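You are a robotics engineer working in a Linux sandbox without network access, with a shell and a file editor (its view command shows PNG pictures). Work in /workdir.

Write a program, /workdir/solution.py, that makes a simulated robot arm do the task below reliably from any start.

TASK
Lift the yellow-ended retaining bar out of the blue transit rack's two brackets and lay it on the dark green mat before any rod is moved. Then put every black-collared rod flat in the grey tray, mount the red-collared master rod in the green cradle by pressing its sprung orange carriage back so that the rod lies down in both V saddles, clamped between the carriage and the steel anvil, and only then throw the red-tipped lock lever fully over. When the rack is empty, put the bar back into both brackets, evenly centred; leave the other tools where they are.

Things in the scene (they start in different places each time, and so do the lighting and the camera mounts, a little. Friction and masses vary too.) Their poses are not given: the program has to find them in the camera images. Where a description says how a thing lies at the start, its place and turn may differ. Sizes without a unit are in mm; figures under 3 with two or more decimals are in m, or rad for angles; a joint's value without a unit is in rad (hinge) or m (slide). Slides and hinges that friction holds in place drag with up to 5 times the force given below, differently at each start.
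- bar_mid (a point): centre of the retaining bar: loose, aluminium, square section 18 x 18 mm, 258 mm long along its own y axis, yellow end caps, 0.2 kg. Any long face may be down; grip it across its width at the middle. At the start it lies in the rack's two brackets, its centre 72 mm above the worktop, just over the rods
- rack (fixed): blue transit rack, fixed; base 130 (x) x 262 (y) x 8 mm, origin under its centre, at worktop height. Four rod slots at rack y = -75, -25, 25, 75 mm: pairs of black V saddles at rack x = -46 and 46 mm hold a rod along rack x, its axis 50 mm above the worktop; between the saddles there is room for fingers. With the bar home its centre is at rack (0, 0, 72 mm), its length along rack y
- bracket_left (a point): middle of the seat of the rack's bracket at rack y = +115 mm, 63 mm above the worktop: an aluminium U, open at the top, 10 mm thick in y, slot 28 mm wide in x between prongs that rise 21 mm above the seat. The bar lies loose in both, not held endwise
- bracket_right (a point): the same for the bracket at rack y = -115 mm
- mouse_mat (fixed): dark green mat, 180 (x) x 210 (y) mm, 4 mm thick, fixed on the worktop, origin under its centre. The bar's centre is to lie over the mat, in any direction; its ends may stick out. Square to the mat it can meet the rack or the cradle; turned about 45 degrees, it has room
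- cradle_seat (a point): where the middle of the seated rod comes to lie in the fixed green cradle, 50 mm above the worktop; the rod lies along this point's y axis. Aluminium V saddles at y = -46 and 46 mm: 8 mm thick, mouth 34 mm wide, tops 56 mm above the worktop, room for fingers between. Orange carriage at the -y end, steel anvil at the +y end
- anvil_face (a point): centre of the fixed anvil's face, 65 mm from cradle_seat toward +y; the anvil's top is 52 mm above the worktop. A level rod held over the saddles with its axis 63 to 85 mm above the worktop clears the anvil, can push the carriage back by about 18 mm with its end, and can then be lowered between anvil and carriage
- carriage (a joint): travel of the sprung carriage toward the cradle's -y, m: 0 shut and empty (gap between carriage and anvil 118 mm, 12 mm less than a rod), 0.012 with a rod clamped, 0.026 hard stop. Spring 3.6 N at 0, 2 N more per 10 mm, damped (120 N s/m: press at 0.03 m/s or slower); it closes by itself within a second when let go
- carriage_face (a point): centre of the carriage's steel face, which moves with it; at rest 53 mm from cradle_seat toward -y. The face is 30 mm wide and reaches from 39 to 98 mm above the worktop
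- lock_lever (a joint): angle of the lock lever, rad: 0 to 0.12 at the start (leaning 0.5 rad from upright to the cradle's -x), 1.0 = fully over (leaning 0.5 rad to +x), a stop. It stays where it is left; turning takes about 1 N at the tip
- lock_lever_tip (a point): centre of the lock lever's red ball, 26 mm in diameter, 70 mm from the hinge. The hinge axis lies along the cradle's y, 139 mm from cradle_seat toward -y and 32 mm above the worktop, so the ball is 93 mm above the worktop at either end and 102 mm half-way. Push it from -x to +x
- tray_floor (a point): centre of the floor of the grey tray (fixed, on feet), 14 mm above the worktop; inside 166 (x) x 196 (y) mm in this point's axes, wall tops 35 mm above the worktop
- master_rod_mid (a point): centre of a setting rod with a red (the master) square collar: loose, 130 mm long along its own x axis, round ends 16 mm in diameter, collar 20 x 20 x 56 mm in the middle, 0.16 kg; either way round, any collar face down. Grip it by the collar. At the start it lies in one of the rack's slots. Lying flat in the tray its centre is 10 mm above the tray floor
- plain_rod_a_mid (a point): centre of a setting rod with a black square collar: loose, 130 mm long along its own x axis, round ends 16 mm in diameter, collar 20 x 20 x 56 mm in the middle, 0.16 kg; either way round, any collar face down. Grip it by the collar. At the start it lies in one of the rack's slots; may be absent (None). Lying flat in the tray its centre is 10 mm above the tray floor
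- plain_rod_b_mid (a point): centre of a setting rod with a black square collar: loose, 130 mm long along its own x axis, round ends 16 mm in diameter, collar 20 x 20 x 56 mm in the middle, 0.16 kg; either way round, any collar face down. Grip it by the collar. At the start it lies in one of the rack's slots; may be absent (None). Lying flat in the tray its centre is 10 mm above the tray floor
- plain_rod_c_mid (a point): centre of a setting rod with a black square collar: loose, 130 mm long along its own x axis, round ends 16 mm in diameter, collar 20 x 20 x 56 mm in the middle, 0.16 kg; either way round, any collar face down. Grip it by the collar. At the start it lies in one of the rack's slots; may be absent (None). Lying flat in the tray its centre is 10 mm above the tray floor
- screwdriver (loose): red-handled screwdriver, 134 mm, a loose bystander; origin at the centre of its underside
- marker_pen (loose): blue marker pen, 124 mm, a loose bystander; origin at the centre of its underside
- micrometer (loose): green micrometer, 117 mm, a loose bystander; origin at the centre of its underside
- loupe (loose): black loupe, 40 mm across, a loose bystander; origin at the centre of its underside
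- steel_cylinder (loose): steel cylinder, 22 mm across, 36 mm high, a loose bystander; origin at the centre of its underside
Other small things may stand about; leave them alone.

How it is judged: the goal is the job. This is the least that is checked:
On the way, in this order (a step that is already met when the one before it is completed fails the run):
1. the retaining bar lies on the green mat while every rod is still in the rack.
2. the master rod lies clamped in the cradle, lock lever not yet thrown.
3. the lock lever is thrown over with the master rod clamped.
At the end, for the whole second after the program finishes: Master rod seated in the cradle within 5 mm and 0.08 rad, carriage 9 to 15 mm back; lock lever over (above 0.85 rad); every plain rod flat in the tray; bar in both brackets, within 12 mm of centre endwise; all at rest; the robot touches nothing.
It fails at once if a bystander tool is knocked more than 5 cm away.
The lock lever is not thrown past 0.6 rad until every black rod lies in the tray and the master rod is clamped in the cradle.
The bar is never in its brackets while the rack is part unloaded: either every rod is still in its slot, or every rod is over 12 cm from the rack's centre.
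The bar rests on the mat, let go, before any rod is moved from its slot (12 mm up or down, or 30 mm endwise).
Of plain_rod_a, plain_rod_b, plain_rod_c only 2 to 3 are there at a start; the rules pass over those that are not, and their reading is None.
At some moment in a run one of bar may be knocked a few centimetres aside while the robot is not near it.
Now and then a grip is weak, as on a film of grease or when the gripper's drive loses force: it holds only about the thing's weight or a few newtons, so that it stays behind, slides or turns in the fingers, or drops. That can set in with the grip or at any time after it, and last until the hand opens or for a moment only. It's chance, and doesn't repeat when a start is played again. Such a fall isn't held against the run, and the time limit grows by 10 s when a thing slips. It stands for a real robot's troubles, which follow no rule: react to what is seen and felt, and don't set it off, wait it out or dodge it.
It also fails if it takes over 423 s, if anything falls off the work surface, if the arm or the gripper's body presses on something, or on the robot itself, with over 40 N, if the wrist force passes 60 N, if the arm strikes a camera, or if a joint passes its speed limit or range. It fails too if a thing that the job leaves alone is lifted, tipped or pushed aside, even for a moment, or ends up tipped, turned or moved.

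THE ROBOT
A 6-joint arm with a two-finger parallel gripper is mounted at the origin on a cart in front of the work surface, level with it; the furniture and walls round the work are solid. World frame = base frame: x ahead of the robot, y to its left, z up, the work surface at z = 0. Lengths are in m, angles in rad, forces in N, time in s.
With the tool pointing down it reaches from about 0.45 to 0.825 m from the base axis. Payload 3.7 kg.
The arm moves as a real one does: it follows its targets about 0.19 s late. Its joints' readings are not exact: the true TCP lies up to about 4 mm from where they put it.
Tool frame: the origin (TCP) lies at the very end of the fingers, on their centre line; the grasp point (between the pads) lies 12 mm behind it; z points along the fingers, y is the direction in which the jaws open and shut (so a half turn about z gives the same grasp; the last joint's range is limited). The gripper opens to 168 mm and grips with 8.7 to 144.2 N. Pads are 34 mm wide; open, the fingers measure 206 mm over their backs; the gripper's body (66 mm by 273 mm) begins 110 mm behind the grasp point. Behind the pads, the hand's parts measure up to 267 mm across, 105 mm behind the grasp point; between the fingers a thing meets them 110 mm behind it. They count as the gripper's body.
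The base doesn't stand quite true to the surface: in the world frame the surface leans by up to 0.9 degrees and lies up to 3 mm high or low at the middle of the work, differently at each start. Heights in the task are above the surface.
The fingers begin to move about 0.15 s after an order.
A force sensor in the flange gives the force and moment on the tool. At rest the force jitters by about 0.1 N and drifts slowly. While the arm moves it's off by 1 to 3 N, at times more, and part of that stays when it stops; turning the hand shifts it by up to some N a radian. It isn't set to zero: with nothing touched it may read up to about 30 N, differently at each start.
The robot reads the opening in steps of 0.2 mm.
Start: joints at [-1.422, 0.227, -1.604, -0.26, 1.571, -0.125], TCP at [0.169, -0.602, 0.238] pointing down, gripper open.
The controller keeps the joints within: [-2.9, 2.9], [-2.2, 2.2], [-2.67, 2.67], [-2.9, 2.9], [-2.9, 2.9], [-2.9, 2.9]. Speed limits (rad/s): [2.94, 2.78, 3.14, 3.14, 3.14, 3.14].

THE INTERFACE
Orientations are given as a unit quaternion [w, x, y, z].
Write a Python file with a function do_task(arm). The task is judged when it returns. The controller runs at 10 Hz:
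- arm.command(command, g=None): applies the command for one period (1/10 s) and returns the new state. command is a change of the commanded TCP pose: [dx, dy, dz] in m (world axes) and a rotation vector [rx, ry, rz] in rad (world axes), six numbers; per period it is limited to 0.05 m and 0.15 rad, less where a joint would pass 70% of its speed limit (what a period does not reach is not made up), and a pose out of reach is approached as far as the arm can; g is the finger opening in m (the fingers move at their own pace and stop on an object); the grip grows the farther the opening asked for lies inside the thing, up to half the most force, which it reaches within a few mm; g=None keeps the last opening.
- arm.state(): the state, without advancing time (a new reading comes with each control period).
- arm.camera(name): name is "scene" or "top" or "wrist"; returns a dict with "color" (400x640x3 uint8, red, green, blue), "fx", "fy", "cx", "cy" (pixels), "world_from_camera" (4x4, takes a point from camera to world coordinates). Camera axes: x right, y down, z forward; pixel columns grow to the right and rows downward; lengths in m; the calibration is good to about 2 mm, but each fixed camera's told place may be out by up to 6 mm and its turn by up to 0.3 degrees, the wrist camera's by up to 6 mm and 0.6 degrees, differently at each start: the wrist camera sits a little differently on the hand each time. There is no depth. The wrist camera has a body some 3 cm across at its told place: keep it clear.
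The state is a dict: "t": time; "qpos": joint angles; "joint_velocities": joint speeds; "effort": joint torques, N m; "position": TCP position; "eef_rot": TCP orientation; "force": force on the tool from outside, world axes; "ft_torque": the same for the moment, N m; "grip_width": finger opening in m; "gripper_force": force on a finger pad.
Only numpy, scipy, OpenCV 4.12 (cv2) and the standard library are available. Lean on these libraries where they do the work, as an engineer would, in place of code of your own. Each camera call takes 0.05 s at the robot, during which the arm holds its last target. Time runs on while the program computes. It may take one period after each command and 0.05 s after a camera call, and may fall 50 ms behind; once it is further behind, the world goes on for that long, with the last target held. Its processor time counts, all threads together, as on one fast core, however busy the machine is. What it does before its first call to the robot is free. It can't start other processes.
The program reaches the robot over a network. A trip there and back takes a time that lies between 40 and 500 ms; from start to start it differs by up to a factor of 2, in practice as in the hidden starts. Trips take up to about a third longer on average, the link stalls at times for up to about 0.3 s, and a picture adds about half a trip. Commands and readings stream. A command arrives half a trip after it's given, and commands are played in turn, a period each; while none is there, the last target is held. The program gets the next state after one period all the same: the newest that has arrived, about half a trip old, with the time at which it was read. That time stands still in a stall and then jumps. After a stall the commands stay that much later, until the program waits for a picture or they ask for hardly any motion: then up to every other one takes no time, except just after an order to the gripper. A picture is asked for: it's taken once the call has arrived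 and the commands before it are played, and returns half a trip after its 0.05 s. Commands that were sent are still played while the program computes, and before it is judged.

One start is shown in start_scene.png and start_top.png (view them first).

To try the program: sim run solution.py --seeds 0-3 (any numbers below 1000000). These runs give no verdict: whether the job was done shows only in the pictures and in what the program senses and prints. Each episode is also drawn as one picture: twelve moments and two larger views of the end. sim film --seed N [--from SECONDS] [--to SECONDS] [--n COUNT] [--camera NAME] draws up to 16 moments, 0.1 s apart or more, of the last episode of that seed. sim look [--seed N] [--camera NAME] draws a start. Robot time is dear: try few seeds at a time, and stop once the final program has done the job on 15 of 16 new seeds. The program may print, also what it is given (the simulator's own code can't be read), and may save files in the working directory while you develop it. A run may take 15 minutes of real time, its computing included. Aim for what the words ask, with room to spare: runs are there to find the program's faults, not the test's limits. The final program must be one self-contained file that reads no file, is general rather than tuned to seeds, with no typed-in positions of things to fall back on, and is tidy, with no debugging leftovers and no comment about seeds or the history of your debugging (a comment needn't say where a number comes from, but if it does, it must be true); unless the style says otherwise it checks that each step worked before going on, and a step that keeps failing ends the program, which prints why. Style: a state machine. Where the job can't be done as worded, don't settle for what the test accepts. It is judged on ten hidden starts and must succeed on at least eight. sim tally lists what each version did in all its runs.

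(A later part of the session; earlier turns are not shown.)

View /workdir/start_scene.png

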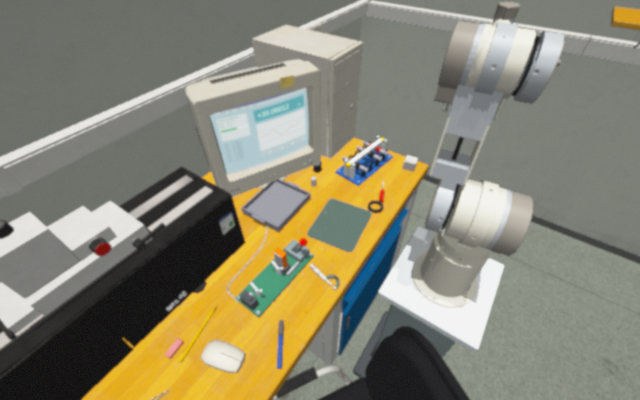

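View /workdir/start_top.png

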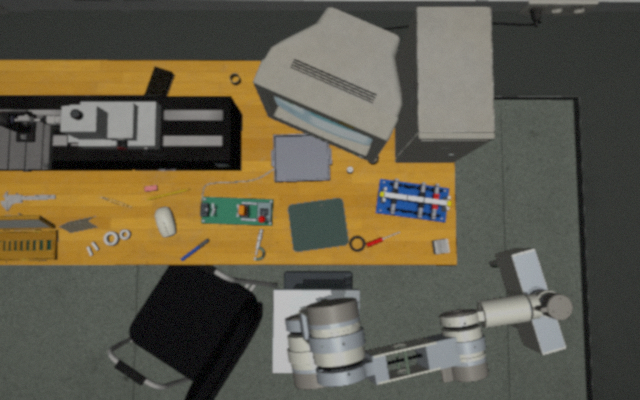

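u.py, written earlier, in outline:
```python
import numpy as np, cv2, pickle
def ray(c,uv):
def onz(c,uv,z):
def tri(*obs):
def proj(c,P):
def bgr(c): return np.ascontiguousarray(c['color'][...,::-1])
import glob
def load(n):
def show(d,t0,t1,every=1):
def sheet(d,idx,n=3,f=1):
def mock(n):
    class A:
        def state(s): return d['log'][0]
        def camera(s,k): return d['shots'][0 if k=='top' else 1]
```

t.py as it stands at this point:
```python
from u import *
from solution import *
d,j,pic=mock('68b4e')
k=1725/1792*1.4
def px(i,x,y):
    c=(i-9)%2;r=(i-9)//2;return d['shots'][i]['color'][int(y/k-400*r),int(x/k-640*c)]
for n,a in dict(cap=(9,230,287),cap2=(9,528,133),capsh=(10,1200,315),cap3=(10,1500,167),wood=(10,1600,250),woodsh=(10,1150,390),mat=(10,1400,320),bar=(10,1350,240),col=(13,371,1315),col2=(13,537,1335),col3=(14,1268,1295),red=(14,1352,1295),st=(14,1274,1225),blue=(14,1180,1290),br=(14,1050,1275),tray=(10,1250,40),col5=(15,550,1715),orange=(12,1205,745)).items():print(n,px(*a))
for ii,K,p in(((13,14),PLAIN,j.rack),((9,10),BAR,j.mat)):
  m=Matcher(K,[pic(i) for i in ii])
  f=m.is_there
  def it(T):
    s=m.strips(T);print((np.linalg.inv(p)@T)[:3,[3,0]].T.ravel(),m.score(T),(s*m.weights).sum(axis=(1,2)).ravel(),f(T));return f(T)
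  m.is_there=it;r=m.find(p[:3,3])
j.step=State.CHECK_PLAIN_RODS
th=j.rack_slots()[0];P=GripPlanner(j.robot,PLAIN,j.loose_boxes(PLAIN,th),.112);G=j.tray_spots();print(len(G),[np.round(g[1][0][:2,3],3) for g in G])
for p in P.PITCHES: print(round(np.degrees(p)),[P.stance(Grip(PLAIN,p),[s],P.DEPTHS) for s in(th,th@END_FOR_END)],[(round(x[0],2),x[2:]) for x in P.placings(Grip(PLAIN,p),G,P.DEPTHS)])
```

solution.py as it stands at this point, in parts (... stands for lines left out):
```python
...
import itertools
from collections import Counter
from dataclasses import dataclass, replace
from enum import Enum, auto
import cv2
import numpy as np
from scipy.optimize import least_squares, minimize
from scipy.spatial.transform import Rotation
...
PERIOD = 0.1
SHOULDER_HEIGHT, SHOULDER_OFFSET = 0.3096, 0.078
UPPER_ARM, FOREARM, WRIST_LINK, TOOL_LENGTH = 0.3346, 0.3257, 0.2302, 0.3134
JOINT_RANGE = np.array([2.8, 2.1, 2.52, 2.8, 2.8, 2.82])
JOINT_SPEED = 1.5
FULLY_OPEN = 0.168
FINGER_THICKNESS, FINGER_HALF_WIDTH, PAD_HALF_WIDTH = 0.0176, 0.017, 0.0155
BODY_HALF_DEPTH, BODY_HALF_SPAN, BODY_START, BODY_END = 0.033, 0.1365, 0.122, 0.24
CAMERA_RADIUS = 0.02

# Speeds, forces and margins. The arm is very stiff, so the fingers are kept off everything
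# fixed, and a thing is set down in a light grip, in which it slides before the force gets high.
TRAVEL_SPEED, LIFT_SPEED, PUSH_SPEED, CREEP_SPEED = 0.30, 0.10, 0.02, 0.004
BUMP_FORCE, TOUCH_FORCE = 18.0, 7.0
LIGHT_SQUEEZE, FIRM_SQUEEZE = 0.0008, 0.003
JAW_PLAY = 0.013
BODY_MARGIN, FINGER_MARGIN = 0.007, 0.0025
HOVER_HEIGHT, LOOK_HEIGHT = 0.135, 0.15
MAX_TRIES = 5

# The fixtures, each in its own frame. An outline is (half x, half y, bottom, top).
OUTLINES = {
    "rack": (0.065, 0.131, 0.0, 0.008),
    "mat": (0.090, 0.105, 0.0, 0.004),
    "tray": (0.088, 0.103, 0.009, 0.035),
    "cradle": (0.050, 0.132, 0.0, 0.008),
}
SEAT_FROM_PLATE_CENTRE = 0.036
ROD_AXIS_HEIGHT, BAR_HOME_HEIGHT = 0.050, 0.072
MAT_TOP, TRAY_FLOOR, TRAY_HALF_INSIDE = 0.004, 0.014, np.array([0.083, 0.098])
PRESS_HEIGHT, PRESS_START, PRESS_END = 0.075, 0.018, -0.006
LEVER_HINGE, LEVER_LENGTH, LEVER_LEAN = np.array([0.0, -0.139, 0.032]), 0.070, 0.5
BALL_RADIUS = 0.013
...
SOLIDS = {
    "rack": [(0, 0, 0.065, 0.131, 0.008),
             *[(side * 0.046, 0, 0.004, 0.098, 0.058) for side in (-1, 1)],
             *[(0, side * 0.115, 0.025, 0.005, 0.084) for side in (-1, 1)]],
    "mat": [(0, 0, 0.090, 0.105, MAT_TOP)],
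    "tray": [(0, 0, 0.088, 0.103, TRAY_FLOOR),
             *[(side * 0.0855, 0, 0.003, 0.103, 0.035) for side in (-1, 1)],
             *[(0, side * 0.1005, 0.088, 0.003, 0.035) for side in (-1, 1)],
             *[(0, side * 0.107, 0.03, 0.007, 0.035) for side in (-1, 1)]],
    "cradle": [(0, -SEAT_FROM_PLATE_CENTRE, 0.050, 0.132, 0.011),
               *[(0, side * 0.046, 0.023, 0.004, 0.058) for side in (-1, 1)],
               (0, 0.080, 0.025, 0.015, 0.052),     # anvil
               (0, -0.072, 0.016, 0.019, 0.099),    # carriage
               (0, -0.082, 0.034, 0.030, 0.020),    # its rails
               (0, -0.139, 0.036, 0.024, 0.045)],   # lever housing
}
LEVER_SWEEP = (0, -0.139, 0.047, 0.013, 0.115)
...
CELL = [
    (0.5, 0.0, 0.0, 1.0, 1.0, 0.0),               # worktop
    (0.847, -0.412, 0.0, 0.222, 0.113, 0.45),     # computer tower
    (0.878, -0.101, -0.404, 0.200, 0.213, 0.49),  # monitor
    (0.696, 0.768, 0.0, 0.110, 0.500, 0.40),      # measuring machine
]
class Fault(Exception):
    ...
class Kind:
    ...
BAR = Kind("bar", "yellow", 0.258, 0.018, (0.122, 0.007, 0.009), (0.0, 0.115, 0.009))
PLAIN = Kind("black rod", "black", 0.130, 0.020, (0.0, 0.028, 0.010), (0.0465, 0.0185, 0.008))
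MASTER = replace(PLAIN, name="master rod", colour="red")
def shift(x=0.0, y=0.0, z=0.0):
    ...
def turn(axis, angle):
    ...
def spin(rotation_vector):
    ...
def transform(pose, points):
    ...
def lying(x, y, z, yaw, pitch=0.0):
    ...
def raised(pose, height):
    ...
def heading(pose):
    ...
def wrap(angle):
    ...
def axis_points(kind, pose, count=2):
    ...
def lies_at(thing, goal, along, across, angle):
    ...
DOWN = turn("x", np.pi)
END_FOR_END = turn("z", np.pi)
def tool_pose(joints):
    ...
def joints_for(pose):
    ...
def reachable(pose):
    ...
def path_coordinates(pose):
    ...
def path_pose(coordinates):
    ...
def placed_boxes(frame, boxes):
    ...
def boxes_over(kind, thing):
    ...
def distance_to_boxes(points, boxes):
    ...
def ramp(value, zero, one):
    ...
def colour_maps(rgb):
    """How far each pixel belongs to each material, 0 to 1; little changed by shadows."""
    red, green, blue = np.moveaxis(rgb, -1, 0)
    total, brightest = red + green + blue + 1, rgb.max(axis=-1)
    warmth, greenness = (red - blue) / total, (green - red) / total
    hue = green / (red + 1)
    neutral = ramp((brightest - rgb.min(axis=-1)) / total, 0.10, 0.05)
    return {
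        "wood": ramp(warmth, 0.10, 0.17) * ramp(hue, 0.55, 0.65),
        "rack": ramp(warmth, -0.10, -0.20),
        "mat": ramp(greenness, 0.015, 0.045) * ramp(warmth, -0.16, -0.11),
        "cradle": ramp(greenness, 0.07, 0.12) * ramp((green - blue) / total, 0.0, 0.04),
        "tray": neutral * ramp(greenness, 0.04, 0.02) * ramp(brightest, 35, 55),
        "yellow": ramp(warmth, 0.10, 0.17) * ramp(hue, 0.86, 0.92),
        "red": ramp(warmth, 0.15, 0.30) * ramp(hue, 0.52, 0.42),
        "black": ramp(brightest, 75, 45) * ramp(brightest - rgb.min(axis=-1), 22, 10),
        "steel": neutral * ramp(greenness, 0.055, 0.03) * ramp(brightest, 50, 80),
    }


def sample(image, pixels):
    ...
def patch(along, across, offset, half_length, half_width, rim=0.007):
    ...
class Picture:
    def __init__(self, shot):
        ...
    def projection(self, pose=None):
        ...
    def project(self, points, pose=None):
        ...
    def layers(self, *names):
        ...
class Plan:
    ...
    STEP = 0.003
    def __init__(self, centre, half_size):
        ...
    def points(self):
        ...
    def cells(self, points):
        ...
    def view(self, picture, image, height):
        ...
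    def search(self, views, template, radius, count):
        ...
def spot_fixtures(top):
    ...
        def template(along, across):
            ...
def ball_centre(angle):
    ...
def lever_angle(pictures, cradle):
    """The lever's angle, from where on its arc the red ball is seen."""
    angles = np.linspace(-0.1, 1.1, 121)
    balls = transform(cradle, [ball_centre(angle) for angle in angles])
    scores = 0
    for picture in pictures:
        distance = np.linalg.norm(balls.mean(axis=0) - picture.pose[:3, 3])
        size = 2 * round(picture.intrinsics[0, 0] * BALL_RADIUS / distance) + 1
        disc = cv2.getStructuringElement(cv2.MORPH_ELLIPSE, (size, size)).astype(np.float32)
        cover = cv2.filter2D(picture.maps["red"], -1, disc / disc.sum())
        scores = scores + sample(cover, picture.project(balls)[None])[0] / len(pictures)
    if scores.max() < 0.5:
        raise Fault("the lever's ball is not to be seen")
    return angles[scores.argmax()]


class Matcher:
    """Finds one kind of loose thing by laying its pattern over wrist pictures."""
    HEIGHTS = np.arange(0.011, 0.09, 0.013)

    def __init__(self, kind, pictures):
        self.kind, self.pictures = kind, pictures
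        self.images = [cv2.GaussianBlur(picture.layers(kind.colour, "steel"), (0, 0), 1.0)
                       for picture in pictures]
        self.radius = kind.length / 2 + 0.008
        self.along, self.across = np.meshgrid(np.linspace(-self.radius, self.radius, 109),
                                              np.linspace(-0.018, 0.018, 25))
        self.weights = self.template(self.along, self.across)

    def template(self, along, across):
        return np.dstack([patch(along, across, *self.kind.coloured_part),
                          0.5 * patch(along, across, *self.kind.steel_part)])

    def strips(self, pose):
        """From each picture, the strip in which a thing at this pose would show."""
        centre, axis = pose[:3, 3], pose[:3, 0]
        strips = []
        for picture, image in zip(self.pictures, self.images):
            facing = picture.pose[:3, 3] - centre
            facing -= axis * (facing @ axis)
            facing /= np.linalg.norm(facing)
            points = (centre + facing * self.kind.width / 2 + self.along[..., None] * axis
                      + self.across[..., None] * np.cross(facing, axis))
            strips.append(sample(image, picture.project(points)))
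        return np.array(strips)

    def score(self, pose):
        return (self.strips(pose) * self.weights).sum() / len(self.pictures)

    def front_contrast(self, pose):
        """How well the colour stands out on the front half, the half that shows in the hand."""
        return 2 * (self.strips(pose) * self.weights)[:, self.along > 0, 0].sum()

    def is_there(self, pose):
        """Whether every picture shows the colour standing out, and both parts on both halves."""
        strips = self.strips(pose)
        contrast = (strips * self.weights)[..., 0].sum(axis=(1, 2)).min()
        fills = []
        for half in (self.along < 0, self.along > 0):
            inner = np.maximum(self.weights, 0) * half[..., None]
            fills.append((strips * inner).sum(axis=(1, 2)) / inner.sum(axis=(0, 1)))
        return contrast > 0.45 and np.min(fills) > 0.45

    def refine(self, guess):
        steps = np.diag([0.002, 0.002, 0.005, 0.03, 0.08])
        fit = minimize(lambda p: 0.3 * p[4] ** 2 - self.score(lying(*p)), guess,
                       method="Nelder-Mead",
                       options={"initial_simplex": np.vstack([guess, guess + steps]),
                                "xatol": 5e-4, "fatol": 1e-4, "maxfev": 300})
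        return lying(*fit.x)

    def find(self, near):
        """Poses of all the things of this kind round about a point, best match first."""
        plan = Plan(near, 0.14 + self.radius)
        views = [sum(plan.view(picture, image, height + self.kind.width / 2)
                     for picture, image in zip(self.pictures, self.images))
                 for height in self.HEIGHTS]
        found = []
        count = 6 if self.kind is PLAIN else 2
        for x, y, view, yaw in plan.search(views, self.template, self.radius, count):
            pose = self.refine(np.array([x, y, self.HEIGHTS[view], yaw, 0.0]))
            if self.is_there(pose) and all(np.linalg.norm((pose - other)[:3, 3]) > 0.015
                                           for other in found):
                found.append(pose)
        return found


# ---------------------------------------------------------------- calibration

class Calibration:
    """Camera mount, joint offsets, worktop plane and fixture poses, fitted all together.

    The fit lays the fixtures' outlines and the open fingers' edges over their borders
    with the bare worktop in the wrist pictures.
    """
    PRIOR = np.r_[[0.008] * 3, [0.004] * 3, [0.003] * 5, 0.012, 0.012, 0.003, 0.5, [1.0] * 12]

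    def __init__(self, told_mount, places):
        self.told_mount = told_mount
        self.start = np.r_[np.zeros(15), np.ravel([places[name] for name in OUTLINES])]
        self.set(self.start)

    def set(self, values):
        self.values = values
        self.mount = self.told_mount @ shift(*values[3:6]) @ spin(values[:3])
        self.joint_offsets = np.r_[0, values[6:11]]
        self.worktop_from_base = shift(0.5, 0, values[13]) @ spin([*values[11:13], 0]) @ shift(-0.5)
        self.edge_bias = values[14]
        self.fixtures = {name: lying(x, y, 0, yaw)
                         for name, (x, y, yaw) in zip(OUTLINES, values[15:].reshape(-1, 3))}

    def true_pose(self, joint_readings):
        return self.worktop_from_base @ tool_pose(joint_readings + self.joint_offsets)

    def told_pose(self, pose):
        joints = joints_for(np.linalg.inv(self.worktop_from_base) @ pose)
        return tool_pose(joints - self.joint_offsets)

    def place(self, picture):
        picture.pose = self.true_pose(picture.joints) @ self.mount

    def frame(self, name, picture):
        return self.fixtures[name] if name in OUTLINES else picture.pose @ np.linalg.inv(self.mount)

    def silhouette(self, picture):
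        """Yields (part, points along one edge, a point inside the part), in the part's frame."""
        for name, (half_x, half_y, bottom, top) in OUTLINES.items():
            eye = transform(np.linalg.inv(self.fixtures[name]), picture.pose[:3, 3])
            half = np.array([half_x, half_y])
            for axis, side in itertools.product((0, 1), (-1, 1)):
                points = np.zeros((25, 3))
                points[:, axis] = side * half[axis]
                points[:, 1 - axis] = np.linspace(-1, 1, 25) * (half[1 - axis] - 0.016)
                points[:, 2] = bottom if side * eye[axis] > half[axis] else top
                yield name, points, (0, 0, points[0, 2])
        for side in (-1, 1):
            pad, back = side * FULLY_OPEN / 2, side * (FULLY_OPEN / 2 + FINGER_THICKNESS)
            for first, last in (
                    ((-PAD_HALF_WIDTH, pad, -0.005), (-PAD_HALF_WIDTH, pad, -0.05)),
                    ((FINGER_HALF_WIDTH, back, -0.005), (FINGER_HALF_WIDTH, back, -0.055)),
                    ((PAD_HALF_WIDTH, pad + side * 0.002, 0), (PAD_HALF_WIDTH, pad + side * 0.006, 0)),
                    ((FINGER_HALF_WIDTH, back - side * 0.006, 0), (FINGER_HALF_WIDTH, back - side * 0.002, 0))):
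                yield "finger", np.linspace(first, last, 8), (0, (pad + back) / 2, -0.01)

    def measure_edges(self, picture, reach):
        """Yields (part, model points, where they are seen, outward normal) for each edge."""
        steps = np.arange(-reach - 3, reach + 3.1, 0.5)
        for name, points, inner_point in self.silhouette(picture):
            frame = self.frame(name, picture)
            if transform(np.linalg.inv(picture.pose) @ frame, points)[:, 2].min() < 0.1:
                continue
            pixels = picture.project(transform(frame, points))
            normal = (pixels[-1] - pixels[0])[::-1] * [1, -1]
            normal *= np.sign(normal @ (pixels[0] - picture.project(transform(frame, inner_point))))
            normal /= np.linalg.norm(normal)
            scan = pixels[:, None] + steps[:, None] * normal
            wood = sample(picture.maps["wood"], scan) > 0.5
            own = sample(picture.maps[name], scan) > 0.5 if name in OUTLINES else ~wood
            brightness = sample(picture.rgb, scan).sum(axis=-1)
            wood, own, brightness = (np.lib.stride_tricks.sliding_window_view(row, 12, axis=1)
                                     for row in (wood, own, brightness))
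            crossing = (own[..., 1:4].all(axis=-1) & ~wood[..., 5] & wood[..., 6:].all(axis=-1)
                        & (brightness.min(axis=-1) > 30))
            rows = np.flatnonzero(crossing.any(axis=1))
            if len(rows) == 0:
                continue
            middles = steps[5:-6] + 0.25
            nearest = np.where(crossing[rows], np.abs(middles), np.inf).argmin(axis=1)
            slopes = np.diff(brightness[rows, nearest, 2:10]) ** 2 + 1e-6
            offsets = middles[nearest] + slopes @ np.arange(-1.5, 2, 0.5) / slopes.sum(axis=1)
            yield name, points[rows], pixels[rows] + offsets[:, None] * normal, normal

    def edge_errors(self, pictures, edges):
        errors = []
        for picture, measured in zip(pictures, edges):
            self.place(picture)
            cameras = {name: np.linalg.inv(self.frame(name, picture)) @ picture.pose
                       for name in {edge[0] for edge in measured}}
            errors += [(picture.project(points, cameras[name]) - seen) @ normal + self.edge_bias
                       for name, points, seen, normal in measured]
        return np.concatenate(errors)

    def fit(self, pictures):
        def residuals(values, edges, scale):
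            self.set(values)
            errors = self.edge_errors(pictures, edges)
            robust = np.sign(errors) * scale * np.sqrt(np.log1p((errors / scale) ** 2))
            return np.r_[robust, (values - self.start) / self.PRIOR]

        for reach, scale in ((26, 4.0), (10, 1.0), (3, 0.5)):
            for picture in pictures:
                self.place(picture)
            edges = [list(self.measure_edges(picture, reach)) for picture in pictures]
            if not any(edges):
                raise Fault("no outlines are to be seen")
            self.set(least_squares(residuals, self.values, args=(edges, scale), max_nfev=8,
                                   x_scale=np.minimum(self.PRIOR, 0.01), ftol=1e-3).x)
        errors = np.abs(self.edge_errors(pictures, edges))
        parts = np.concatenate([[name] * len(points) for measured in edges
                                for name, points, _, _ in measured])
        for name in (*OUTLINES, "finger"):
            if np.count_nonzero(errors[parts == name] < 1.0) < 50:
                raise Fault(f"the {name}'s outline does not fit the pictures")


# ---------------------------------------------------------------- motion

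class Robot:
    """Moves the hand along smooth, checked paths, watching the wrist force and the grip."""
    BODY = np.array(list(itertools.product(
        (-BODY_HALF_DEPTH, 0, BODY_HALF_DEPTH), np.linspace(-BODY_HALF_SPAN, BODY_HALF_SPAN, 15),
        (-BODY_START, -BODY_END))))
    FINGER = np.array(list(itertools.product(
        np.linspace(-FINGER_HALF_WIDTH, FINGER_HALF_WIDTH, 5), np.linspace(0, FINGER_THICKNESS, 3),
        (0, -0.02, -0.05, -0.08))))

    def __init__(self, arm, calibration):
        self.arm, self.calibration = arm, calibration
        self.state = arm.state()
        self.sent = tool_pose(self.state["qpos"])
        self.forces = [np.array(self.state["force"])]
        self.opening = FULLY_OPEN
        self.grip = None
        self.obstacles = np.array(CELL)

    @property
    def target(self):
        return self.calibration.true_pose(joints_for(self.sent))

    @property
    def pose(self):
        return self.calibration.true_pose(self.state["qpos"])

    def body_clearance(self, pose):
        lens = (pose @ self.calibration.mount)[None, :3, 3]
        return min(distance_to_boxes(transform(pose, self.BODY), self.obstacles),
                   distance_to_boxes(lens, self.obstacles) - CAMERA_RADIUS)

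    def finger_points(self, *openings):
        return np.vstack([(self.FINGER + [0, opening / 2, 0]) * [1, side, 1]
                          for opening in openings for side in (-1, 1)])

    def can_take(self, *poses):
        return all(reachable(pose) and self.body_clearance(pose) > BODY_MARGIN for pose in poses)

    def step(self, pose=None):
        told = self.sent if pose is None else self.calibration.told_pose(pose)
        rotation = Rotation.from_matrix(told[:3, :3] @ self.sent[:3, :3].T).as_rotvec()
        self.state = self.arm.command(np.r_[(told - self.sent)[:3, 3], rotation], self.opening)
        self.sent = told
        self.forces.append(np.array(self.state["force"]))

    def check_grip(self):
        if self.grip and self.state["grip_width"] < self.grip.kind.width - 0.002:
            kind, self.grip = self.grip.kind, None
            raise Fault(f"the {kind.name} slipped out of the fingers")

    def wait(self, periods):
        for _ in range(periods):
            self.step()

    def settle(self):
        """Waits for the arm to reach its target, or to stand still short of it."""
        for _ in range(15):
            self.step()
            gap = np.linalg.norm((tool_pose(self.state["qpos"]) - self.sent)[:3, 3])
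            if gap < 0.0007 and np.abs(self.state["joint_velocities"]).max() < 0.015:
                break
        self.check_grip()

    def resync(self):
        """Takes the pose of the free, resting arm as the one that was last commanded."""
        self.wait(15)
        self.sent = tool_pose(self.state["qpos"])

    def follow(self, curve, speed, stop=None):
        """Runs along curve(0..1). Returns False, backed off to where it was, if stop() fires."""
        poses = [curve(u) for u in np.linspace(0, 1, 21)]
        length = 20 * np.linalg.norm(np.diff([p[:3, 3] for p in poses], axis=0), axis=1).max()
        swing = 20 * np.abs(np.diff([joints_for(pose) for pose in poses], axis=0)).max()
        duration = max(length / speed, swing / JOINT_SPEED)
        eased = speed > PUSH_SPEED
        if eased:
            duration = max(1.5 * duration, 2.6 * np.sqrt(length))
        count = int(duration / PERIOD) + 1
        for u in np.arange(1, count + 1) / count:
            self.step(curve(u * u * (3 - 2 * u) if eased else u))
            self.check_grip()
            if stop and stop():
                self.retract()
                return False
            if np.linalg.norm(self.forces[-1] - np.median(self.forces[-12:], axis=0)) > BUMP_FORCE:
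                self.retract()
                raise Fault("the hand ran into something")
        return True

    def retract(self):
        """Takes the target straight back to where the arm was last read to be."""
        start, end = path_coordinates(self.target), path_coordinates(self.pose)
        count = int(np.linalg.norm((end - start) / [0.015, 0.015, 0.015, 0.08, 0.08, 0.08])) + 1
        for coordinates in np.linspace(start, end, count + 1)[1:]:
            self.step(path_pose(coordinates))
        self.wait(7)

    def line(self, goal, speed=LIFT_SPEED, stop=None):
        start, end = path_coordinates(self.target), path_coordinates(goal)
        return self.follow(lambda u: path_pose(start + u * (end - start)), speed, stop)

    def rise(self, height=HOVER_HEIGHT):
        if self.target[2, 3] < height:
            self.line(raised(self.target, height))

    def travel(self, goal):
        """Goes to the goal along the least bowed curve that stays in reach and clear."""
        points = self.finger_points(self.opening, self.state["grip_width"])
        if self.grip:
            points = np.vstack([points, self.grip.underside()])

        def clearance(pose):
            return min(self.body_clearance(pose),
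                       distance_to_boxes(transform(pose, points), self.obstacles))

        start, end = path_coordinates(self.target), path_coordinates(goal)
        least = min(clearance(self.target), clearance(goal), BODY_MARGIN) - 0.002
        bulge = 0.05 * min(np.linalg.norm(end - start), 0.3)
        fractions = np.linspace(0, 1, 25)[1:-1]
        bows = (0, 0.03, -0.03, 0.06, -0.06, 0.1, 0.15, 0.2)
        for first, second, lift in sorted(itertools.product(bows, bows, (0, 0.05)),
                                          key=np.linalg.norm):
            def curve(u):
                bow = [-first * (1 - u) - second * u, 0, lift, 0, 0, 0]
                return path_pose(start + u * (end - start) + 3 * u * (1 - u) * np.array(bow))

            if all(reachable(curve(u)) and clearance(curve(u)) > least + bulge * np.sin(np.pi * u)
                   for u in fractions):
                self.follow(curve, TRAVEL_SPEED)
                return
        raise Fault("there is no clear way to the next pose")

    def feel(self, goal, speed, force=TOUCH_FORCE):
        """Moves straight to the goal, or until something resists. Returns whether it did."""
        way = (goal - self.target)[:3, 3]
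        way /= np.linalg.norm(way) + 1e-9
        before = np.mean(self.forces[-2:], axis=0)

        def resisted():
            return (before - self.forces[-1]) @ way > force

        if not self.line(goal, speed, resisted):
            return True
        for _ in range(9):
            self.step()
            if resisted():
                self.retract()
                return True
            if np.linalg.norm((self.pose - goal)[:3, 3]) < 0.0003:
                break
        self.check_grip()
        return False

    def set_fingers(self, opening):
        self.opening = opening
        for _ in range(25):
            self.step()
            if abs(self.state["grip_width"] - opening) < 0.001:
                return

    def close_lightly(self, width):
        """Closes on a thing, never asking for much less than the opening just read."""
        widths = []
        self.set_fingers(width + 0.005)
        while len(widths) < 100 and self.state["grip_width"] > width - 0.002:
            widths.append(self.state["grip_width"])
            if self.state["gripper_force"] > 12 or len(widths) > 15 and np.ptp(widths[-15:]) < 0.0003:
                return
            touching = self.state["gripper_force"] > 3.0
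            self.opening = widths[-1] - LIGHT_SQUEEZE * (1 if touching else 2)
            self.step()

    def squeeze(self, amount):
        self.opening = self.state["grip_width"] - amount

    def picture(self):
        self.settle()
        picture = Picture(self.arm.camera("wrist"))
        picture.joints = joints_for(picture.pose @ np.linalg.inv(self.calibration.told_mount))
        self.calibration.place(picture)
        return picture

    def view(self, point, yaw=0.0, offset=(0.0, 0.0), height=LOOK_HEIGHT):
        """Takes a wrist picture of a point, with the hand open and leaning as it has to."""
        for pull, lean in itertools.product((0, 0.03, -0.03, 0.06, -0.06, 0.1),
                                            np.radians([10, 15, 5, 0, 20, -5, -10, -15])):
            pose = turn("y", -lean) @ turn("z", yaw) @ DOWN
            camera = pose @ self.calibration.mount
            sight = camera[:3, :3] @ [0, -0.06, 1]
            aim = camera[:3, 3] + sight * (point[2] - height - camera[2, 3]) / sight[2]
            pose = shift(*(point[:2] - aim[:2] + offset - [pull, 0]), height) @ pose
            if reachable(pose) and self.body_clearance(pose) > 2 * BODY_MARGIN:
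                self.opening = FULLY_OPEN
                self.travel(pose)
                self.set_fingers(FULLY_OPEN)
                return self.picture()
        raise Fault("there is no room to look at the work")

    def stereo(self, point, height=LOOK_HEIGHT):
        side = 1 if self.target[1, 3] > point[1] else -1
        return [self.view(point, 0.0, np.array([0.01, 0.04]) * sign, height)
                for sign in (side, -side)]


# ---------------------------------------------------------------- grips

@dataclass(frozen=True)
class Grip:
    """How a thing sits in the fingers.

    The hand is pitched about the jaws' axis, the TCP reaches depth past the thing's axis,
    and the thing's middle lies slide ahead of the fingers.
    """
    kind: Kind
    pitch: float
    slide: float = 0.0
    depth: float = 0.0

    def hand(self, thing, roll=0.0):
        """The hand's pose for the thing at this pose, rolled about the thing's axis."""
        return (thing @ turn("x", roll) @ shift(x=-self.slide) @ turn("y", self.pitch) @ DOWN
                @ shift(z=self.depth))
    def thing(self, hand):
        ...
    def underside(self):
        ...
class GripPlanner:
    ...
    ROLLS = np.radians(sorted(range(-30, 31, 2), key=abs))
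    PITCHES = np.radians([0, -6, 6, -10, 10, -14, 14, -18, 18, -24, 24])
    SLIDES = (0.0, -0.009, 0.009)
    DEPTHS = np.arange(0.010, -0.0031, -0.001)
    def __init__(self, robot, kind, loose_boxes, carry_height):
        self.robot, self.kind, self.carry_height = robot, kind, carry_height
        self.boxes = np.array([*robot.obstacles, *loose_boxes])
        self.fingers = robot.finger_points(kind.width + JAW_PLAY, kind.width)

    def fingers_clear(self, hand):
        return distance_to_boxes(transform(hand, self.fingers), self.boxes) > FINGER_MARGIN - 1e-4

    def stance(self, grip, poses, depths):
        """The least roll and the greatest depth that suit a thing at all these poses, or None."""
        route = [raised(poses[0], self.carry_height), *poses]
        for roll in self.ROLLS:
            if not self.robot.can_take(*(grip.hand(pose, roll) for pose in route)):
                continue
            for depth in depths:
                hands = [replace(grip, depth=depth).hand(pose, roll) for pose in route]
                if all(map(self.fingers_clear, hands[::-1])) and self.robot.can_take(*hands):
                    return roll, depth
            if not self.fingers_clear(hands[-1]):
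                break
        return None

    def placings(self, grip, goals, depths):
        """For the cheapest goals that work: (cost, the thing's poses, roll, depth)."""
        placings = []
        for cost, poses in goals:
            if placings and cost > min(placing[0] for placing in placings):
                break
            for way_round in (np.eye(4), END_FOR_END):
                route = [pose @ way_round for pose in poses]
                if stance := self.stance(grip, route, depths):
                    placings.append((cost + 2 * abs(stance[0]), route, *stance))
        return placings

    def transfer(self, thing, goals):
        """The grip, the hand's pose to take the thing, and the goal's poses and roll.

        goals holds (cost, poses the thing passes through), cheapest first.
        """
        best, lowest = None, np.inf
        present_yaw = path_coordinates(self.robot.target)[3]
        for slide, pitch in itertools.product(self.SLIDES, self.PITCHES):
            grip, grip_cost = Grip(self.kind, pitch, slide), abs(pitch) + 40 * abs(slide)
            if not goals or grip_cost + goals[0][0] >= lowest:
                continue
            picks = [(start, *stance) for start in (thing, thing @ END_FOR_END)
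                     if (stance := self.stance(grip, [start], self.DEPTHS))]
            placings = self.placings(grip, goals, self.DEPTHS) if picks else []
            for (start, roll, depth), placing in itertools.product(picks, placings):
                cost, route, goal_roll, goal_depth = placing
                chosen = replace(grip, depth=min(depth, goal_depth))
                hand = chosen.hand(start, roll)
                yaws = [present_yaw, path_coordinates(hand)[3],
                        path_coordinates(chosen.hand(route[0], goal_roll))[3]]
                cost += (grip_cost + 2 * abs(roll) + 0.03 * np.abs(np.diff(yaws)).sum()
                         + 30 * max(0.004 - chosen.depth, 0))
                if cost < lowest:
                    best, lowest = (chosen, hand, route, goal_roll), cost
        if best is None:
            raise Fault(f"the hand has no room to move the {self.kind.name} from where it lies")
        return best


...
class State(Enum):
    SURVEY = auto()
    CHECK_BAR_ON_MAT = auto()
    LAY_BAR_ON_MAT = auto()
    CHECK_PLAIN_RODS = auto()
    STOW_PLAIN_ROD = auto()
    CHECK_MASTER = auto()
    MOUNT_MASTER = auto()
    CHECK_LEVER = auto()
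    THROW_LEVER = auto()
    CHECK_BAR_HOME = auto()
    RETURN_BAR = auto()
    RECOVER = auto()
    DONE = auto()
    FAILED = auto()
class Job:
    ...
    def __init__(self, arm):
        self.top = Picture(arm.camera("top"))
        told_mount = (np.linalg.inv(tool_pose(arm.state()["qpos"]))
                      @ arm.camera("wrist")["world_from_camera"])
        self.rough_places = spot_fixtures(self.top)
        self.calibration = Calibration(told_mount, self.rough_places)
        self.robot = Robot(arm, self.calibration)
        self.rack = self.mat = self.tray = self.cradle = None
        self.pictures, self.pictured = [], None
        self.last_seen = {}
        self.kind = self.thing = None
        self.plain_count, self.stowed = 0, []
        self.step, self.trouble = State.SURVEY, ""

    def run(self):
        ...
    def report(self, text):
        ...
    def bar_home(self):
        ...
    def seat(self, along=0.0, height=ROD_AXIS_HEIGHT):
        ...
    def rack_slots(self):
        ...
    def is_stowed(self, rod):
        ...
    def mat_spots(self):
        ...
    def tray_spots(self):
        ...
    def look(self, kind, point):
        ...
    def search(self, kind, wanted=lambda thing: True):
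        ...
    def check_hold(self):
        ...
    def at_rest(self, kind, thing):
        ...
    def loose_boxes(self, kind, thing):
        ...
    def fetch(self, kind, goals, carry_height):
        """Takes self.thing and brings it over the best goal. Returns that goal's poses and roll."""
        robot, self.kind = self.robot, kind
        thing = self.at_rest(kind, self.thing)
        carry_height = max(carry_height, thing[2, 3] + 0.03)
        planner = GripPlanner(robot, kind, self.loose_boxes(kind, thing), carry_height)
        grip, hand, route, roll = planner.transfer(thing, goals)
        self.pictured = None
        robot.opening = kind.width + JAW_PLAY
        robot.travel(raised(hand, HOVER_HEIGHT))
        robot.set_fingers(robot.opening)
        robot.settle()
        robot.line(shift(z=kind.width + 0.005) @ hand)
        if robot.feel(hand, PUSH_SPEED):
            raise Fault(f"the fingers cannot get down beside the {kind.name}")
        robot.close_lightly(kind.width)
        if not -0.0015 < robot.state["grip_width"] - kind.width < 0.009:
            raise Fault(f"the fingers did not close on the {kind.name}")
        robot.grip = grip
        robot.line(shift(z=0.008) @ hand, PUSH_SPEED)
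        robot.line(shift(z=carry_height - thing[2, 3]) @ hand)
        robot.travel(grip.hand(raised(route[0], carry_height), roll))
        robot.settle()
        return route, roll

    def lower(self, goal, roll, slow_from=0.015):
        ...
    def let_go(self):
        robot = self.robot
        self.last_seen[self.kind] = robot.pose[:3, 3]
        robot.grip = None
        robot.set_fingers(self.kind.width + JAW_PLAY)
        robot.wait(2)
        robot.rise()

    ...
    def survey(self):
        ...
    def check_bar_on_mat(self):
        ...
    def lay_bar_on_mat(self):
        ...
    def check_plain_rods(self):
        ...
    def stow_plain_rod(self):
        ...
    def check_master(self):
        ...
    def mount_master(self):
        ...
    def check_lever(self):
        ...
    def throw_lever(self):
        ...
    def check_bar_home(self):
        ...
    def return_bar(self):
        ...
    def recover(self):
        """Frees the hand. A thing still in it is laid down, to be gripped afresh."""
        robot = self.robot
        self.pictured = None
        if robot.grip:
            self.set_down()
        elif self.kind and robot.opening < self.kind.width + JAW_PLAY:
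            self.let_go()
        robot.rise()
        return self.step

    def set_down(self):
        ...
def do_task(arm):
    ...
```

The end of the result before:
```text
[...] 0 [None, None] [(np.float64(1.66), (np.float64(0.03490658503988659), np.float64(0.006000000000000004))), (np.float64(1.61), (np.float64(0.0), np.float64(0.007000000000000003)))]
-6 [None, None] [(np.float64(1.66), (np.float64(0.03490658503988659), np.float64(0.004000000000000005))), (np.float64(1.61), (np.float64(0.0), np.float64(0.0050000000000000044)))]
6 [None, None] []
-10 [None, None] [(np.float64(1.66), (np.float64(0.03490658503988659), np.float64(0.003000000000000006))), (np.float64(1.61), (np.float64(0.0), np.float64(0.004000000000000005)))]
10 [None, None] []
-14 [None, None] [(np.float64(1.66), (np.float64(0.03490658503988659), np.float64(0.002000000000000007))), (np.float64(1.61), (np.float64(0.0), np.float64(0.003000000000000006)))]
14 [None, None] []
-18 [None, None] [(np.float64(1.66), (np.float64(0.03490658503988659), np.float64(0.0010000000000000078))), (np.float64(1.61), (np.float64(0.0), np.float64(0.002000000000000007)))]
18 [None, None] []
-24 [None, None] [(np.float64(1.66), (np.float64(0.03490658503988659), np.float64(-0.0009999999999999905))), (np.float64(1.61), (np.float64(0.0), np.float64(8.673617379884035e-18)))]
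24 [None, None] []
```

```bash
cd /workdir; cat > ed.py <<'E'
s=open('solution.py').read()
def rep(a,b):
    global s
    assert s.count(a)==1,(a,s.count(a)); s=s.replace(a,b)
def between(a,b,new):
    global s
    i=s.index(a); j=s.index(b,i); s=s[:i]+new+s[j:]
def save(): open('solution.py','w').write(s)
E
python3 - <<'E'
from ed import *
between('        "yellow":','    }\n','''        "yellow": ramp(warmth, 0.10, 0.17) * ramp(hue * green / (blue + 1), 1.48, 1.70),
        "red": ramp(greenness, -0.15, -0.25) * ramp((green - blue) / (chroma + 1), 0.26, 0.14),
        "black": ramp(np.log(brightest + 1), np.log(110), np.log(35)) * ramp(chroma, 24, 12),
        "steel": neutral * ramp(greenness, 0.055, 0.03) * ramp(brightest, 55, 85),
''')
rep('''    hue = green / (red + 1)
    neutral = ramp((brightest - rgb.min(axis=-1)) / total, 0.10, 0.05)''','''    hue, chroma = green / (red + 1), brightest - rgb.min(axis=-1)
    neutral = ramp(chroma / total, 0.10, 0.05)''')
between('    def is_there(','    def refine','''    def is_there(self, pose):
        """Whether the colour stands out in every picture, and gives way to steel on both halves."""
        strips = self.strips(pose)
        if (strips * self.weights)[..., 0].sum(axis=(1, 2)).min() < 0.25:
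            return False
        for half in (self.along < 0, self.along > 0):
            coloured, steel = (strips[:, half & (self.weights[..., part] > 0)].mean(axis=(0, 1))
                               for part in (0, 1))
            if coloured[0] - steel[0] < 0.25 or steel[1] < 0.5:
                return False
        return True

''')
rep('[0, -0.06, 1]','[0, -0.13, 1]')
rep('JAW_PLAY = 0.013','JAW_PLAYS = (0.012, 0.007)')
rep('''    The hand is pitched about the jaws' axis, the TCP reaches depth past the thing's axis,
    and the thing's middle lies slide ahead of the fingers.
    """
    kind: Kind
    pitch: float
''','''    The hand is pitched about the jaws' axis, the TCP reaches depth past the thing's axis,
    the thing's middle lies slide ahead of the fingers, and the jaws open to opening round it.
    """
    kind: Kind
    opening: float
    pitch: float
''')
between('        self.fingers = robot','    def placings','''
    def stance(self, grip, poses, depths):
        """The least roll and the greatest depth that suit a thing at all these poses, or None."""
        route = [*poses, raised(poses[0], self.carry_height)]
        fingers = self.robot.finger_points(grip.opening, self.kind.width)
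        for roll in self.ROLLS:
            if not self.robot.can_take(*(grip.hand(pose, roll) for pose in route)):
                continue
            if self.kind.width * (np.cos(roll) + abs(np.sin(roll))) > grip.opening - 0.003:
                return None
            fingers_fit = False
            for depth in depths:
                hands = [replace(grip, depth=depth).hand(pose, roll) for pose in route]
                fingers_fit = all(distance_to_boxes(transform(hand, fingers), self.boxes)
                                  > FINGER_MARGIN for hand in hands)
                if fingers_fit and self.robot.can_take(*hands):
                    return roll, depth
            if not fingers_fit:
                return None
        return None

''')
rep('FINGER_MARGIN = 0.007, 0.0025','FINGER_MARGIN = 0.007, 0.0024')
rep('''        for slide, pitch in itertools.product(self.SLIDES, self.PITCHES):
            grip, grip_cost = Grip(self.kind, pitch, slide), abs(pitch) + 40 * abs(slide)
''','''        for slide, play, pitch in itertools.product(self.SLIDES, JAW_PLAYS, self.PITCHES):
            grip = Grip(self.kind, self.kind.width + play, pitch, slide)
            grip_cost = abs(pitch) + 40 * abs(slide) + 60 * (JAW_PLAYS[0] - play)
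''')
rep('robot.opening = kind.width + JAW_PLAY\n','robot.opening = self.release = grip.opening\n')
rep('robot.set_fingers(self.kind.width + JAW_PLAY)','robot.set_fingers(self.release)')
rep('robot.opening < self.kind.width + JAW_PLAY:','robot.opening < self.release:')
rep('self.kind = self.thing = None','self.kind = self.thing = self.release = None')
save()
E
cat > t.py <<'E'
from u import *
from solution import *
import time
d,j,pic=mock('68b4e')
for ii,K,p in(((13,14),PLAIN,j.rack),((13,14),MASTER,j.rack),((9,10),BAR,j.mat),((7,8),BAR,j.rack),((11,12),PLAIN,j.cradle),((11,12),MASTER,j.cradle),((15,16),MASTER,j.rack@shift(-.15,.15)),((15,16),PLAIN,j.rack@shift(-.15,.15))):
  m=Matcher(K,[pic(i) for i in ii]);print(K.name)
  f=m.is_there
  def it(T):
    s=m.strips(T);print((np.linalg.inv(p)@T)[:3,[3,0]].T.ravel(),round(m.score(T),2),(s*m.weights).sum(axis=(1,2)).ravel(),f(T));return f(T)
  m.is_there=it;r=m.find(p[:3,3])
j.step=State.CHECK_PLAIN_RODS
for th in j.rack_slots()[:2]:
  t=time.time();P=GripPlanner(j.robot,PLAIN,j.loose_boxes(PLAIN,th),.112);G=j.tray_spots();r=P.transfer(th,G);print(r[0],path_coordinates(r[1]),path_coordinates(r[0].hand(r[2][0],r[3])),time.time()-t)
E
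OMP_NUM_THREADS=1 python3 t.py
```

```text
black rod
Traceback (most recent call last):
  File "/workdir/t.py", line 10, in <module>
    m.is_there=it;r=m.find(p[:3,3])
                    ~~~~~~^^^^^^^^^
  File "/workdir/solution.py", line 436, in find
    for x, y, view, yaw in plan.search(views, self.template, self.radius, count):
                           ~~~~~~~~~~~^^^^^^^^^^^^^^^^^^^^^^^^^^^^^^^^^^^^^^^^^^
  File "/workdir/solution.py", line 317, in search
    scores = np.array([[cv2.matchTemplate(view, weights.astype(np.float32), cv2.TM_CCORR)
                        ~~~~~~~~~~~~~~~~~^^^^^^^^^^^^^^^^^^^^^^^^^^^^^^^^^^^^^^^^^^^^^^^^
cv2.error: OpenCV(4.12.0) /io/opencv/modules/imgproc/src/templmatch.cpp:1168: error: (-215:Assertion failed) (depth == CV_8U || depth == CV_32F) && type == _templ.type() && _img.dims() <= 2 in function 'matchTemplate'
```

```bash
cd /workdir; python3 - <<'E'
from ed import *
rep('ramp(np.log(brightest + 1), np.log(110), np.log(35))','ramp(np.log((brightest + 1) / 110), 0, -1.15)')
save()
E
OMP_NUM_THREADS=1 python3 t.py
```

```text
black rod
[-0.0019 -0.0247  0.05    0.9997  0.0019  0.0243] 0.94 [0.5667 0.4714 0.3811 0.459 ] True
[ 0.0001  0.0756  0.0495  0.9999 -0.003   0.0131] 0.97 [0.4888 0.4679 0.5566 0.4212] True
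[-0.0503  0.0273  0.0152  0.0537 -0.9985  0.0075] 0.58 [0.4578 0.1334 0.4496 0.1268] False
[ 0.0486  0.0267  0.0175  0.1501 -0.9887 -0.0028] 0.51 [0.3544 0.1466 0.376  0.1402] False
[ 0.107   0.1562  0.0018  0.6355 -0.748   0.1915] 0.51 [ 0.4286 -0.0003  0.5832 -0.    ] False
[ 0.0028 -0.0755  0.0482  1.      0.0001  0.0038] 0.47 [0.0055 0.4627 0.0012 0.4801] False
master rod
[ 0.003  -0.0752  0.0517  0.9999  0.0017  0.0105] 1.35 [0.8565 0.4668 0.8952 0.4768] True
[-0.002  -0.0249  0.0496  0.9999  0.0005  0.0138] 0.47 [0.     0.4723 0.     0.4588] False
bar
[ 0.0274 -0.0052  0.0121  0.3561 -0.9345 -0.0012] 1.33 [0.9644 0.3801 0.9578 0.3576] True
[ 0.0773  0.0025  0.0098 -0.0481 -0.9988  0.0045] 0.51 [0.4601 0.0531 0.4555 0.0515] False
bar
[-0.0016  0.035   0.0695 -0.0027  1.      0.006 ] 1.41 [0.9765 0.4375 0.9764 0.4256] True
[-0.0265  0.0362  0.0743  0.1991  0.98   -0.0057] 0.52 [0.4764 0.0367 0.476  0.0493] False
black rod
[-0.0008  0.0751  0.0201  0.9992  0.0287 -0.0284] 0.51 [ 0.4809  0.002   0.5625 -0.0274] False
[-0.1473 -0.0376  0.008   0.6063 -0.7946  0.0317] 0.28 [ 0.1916  0.224  -0.0065  0.1536] False
[-0.0535 -0.1273  0.0127  0.7822 -0.6207  0.0537] 0.28 [0.0019 0.3022 0.0003 0.2644] False
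[-0.1543 -0.0753 -0.0069  0.9888 -0.1467  0.027 ] 0.29 [0.1375 0.0963 0.2076 0.1344] False
[-0.1253  0.0479  0.1123  0.9783 -0.1996  0.0551] 0.31 [0.2282 0.1145 0.1892 0.0913] False
[-0.1088 -0.0569  0.0274  0.4293 -0.901  -0.0622] 0.25 [ 0.1377  0.2274 -0.0003  0.1411] False
master rod
[-0.0415 -0.1346  0.0658  0.7363 -0.578   0.3517] 0.65 [0.4658 0.2536 0.4114 0.1757] False
[-0.1237 -0.0716  0.0021  0.7747 -0.6243  0.101 ] 0.25 [0.     0.2099 0.     0.2846] False
master rod
[-0.0641 -0.0453  0.0152  0.3379 -0.9412 -0.0032] 0.92 [0.858  0.071  0.8174 0.087 ] False
[ 0.1503 -0.0754  0.0498  0.9995 -0.0123 -0.0275] 0.45 [0.     0.4211 0.     0.4712] False
black rod
[ 0.1489 -0.0742  0.0519  0.9966 -0.0252 -0.0785] 1.06 [0.538  0.4244 0.7053 0.4597] True
[ 0.1037 -0.1369  0.0232  0.1596 -0.9868  0.0271] 0.55 [0.3951 0.1495 0.3626 0.1844] False
[-0.0826  0.0658 -0.0102  0.3487  0.9364  0.0394] 0.51 [ 0.5041 -0.0222  0.4785  0.0672] False
[-0.0463  0.0543 -0.0259  0.2233  0.9747  0.0006] 0.48 [0.4886 0.0186 0.4578 0.0047] False
[ 0.1481 -0.1775  0.0456  0.9989 -0.007  -0.0471] 1.2 [0.7214 0.4504 0.865  0.3695] True
[ 0.003   0.073   0.1396  0.9195 -0.3842  0.0825] 0.36 [0.4111 0.0204 0.212  0.08  ] False
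Grip(kind=Kind(name='black rod', colour='black', length=0.13, width=0.02, coloured_part=(0.0, 0.028, 0.01), steel_part=(0.0465, 0.0185, 0.008)), opening=0.027, pitch=np.float64(-0.10471975511965978), slide=0.0, depth=np.float64(0.0050000000000000044)) [ 0.5205 -0.2948  0.045  -0.051  -0.0053 -0.1046] [ 0.6051  0.1196  0.019  -0.1421 -0.0148 -0.1037] 0.29989171028137207
Grip(kind=Kind(name='black rod', colour='black', length=0.13, width=0.02, coloured_part=(0.0, 0.028, 0.01), steel_part=(0.0465, 0.0185, 0.008)), opening=0.032, pitch=np.float64(-0.10471975511965978), slide=0.0, depth=np.float64(0.0050000000000000044)) [ 0.5179 -0.3447  0.045  -0.051  -0.0053 -0.1046] [ 0.6051  0.1196  0.019  -0.1421 -0.0148 -0.1037] 0.2176673412322998
```

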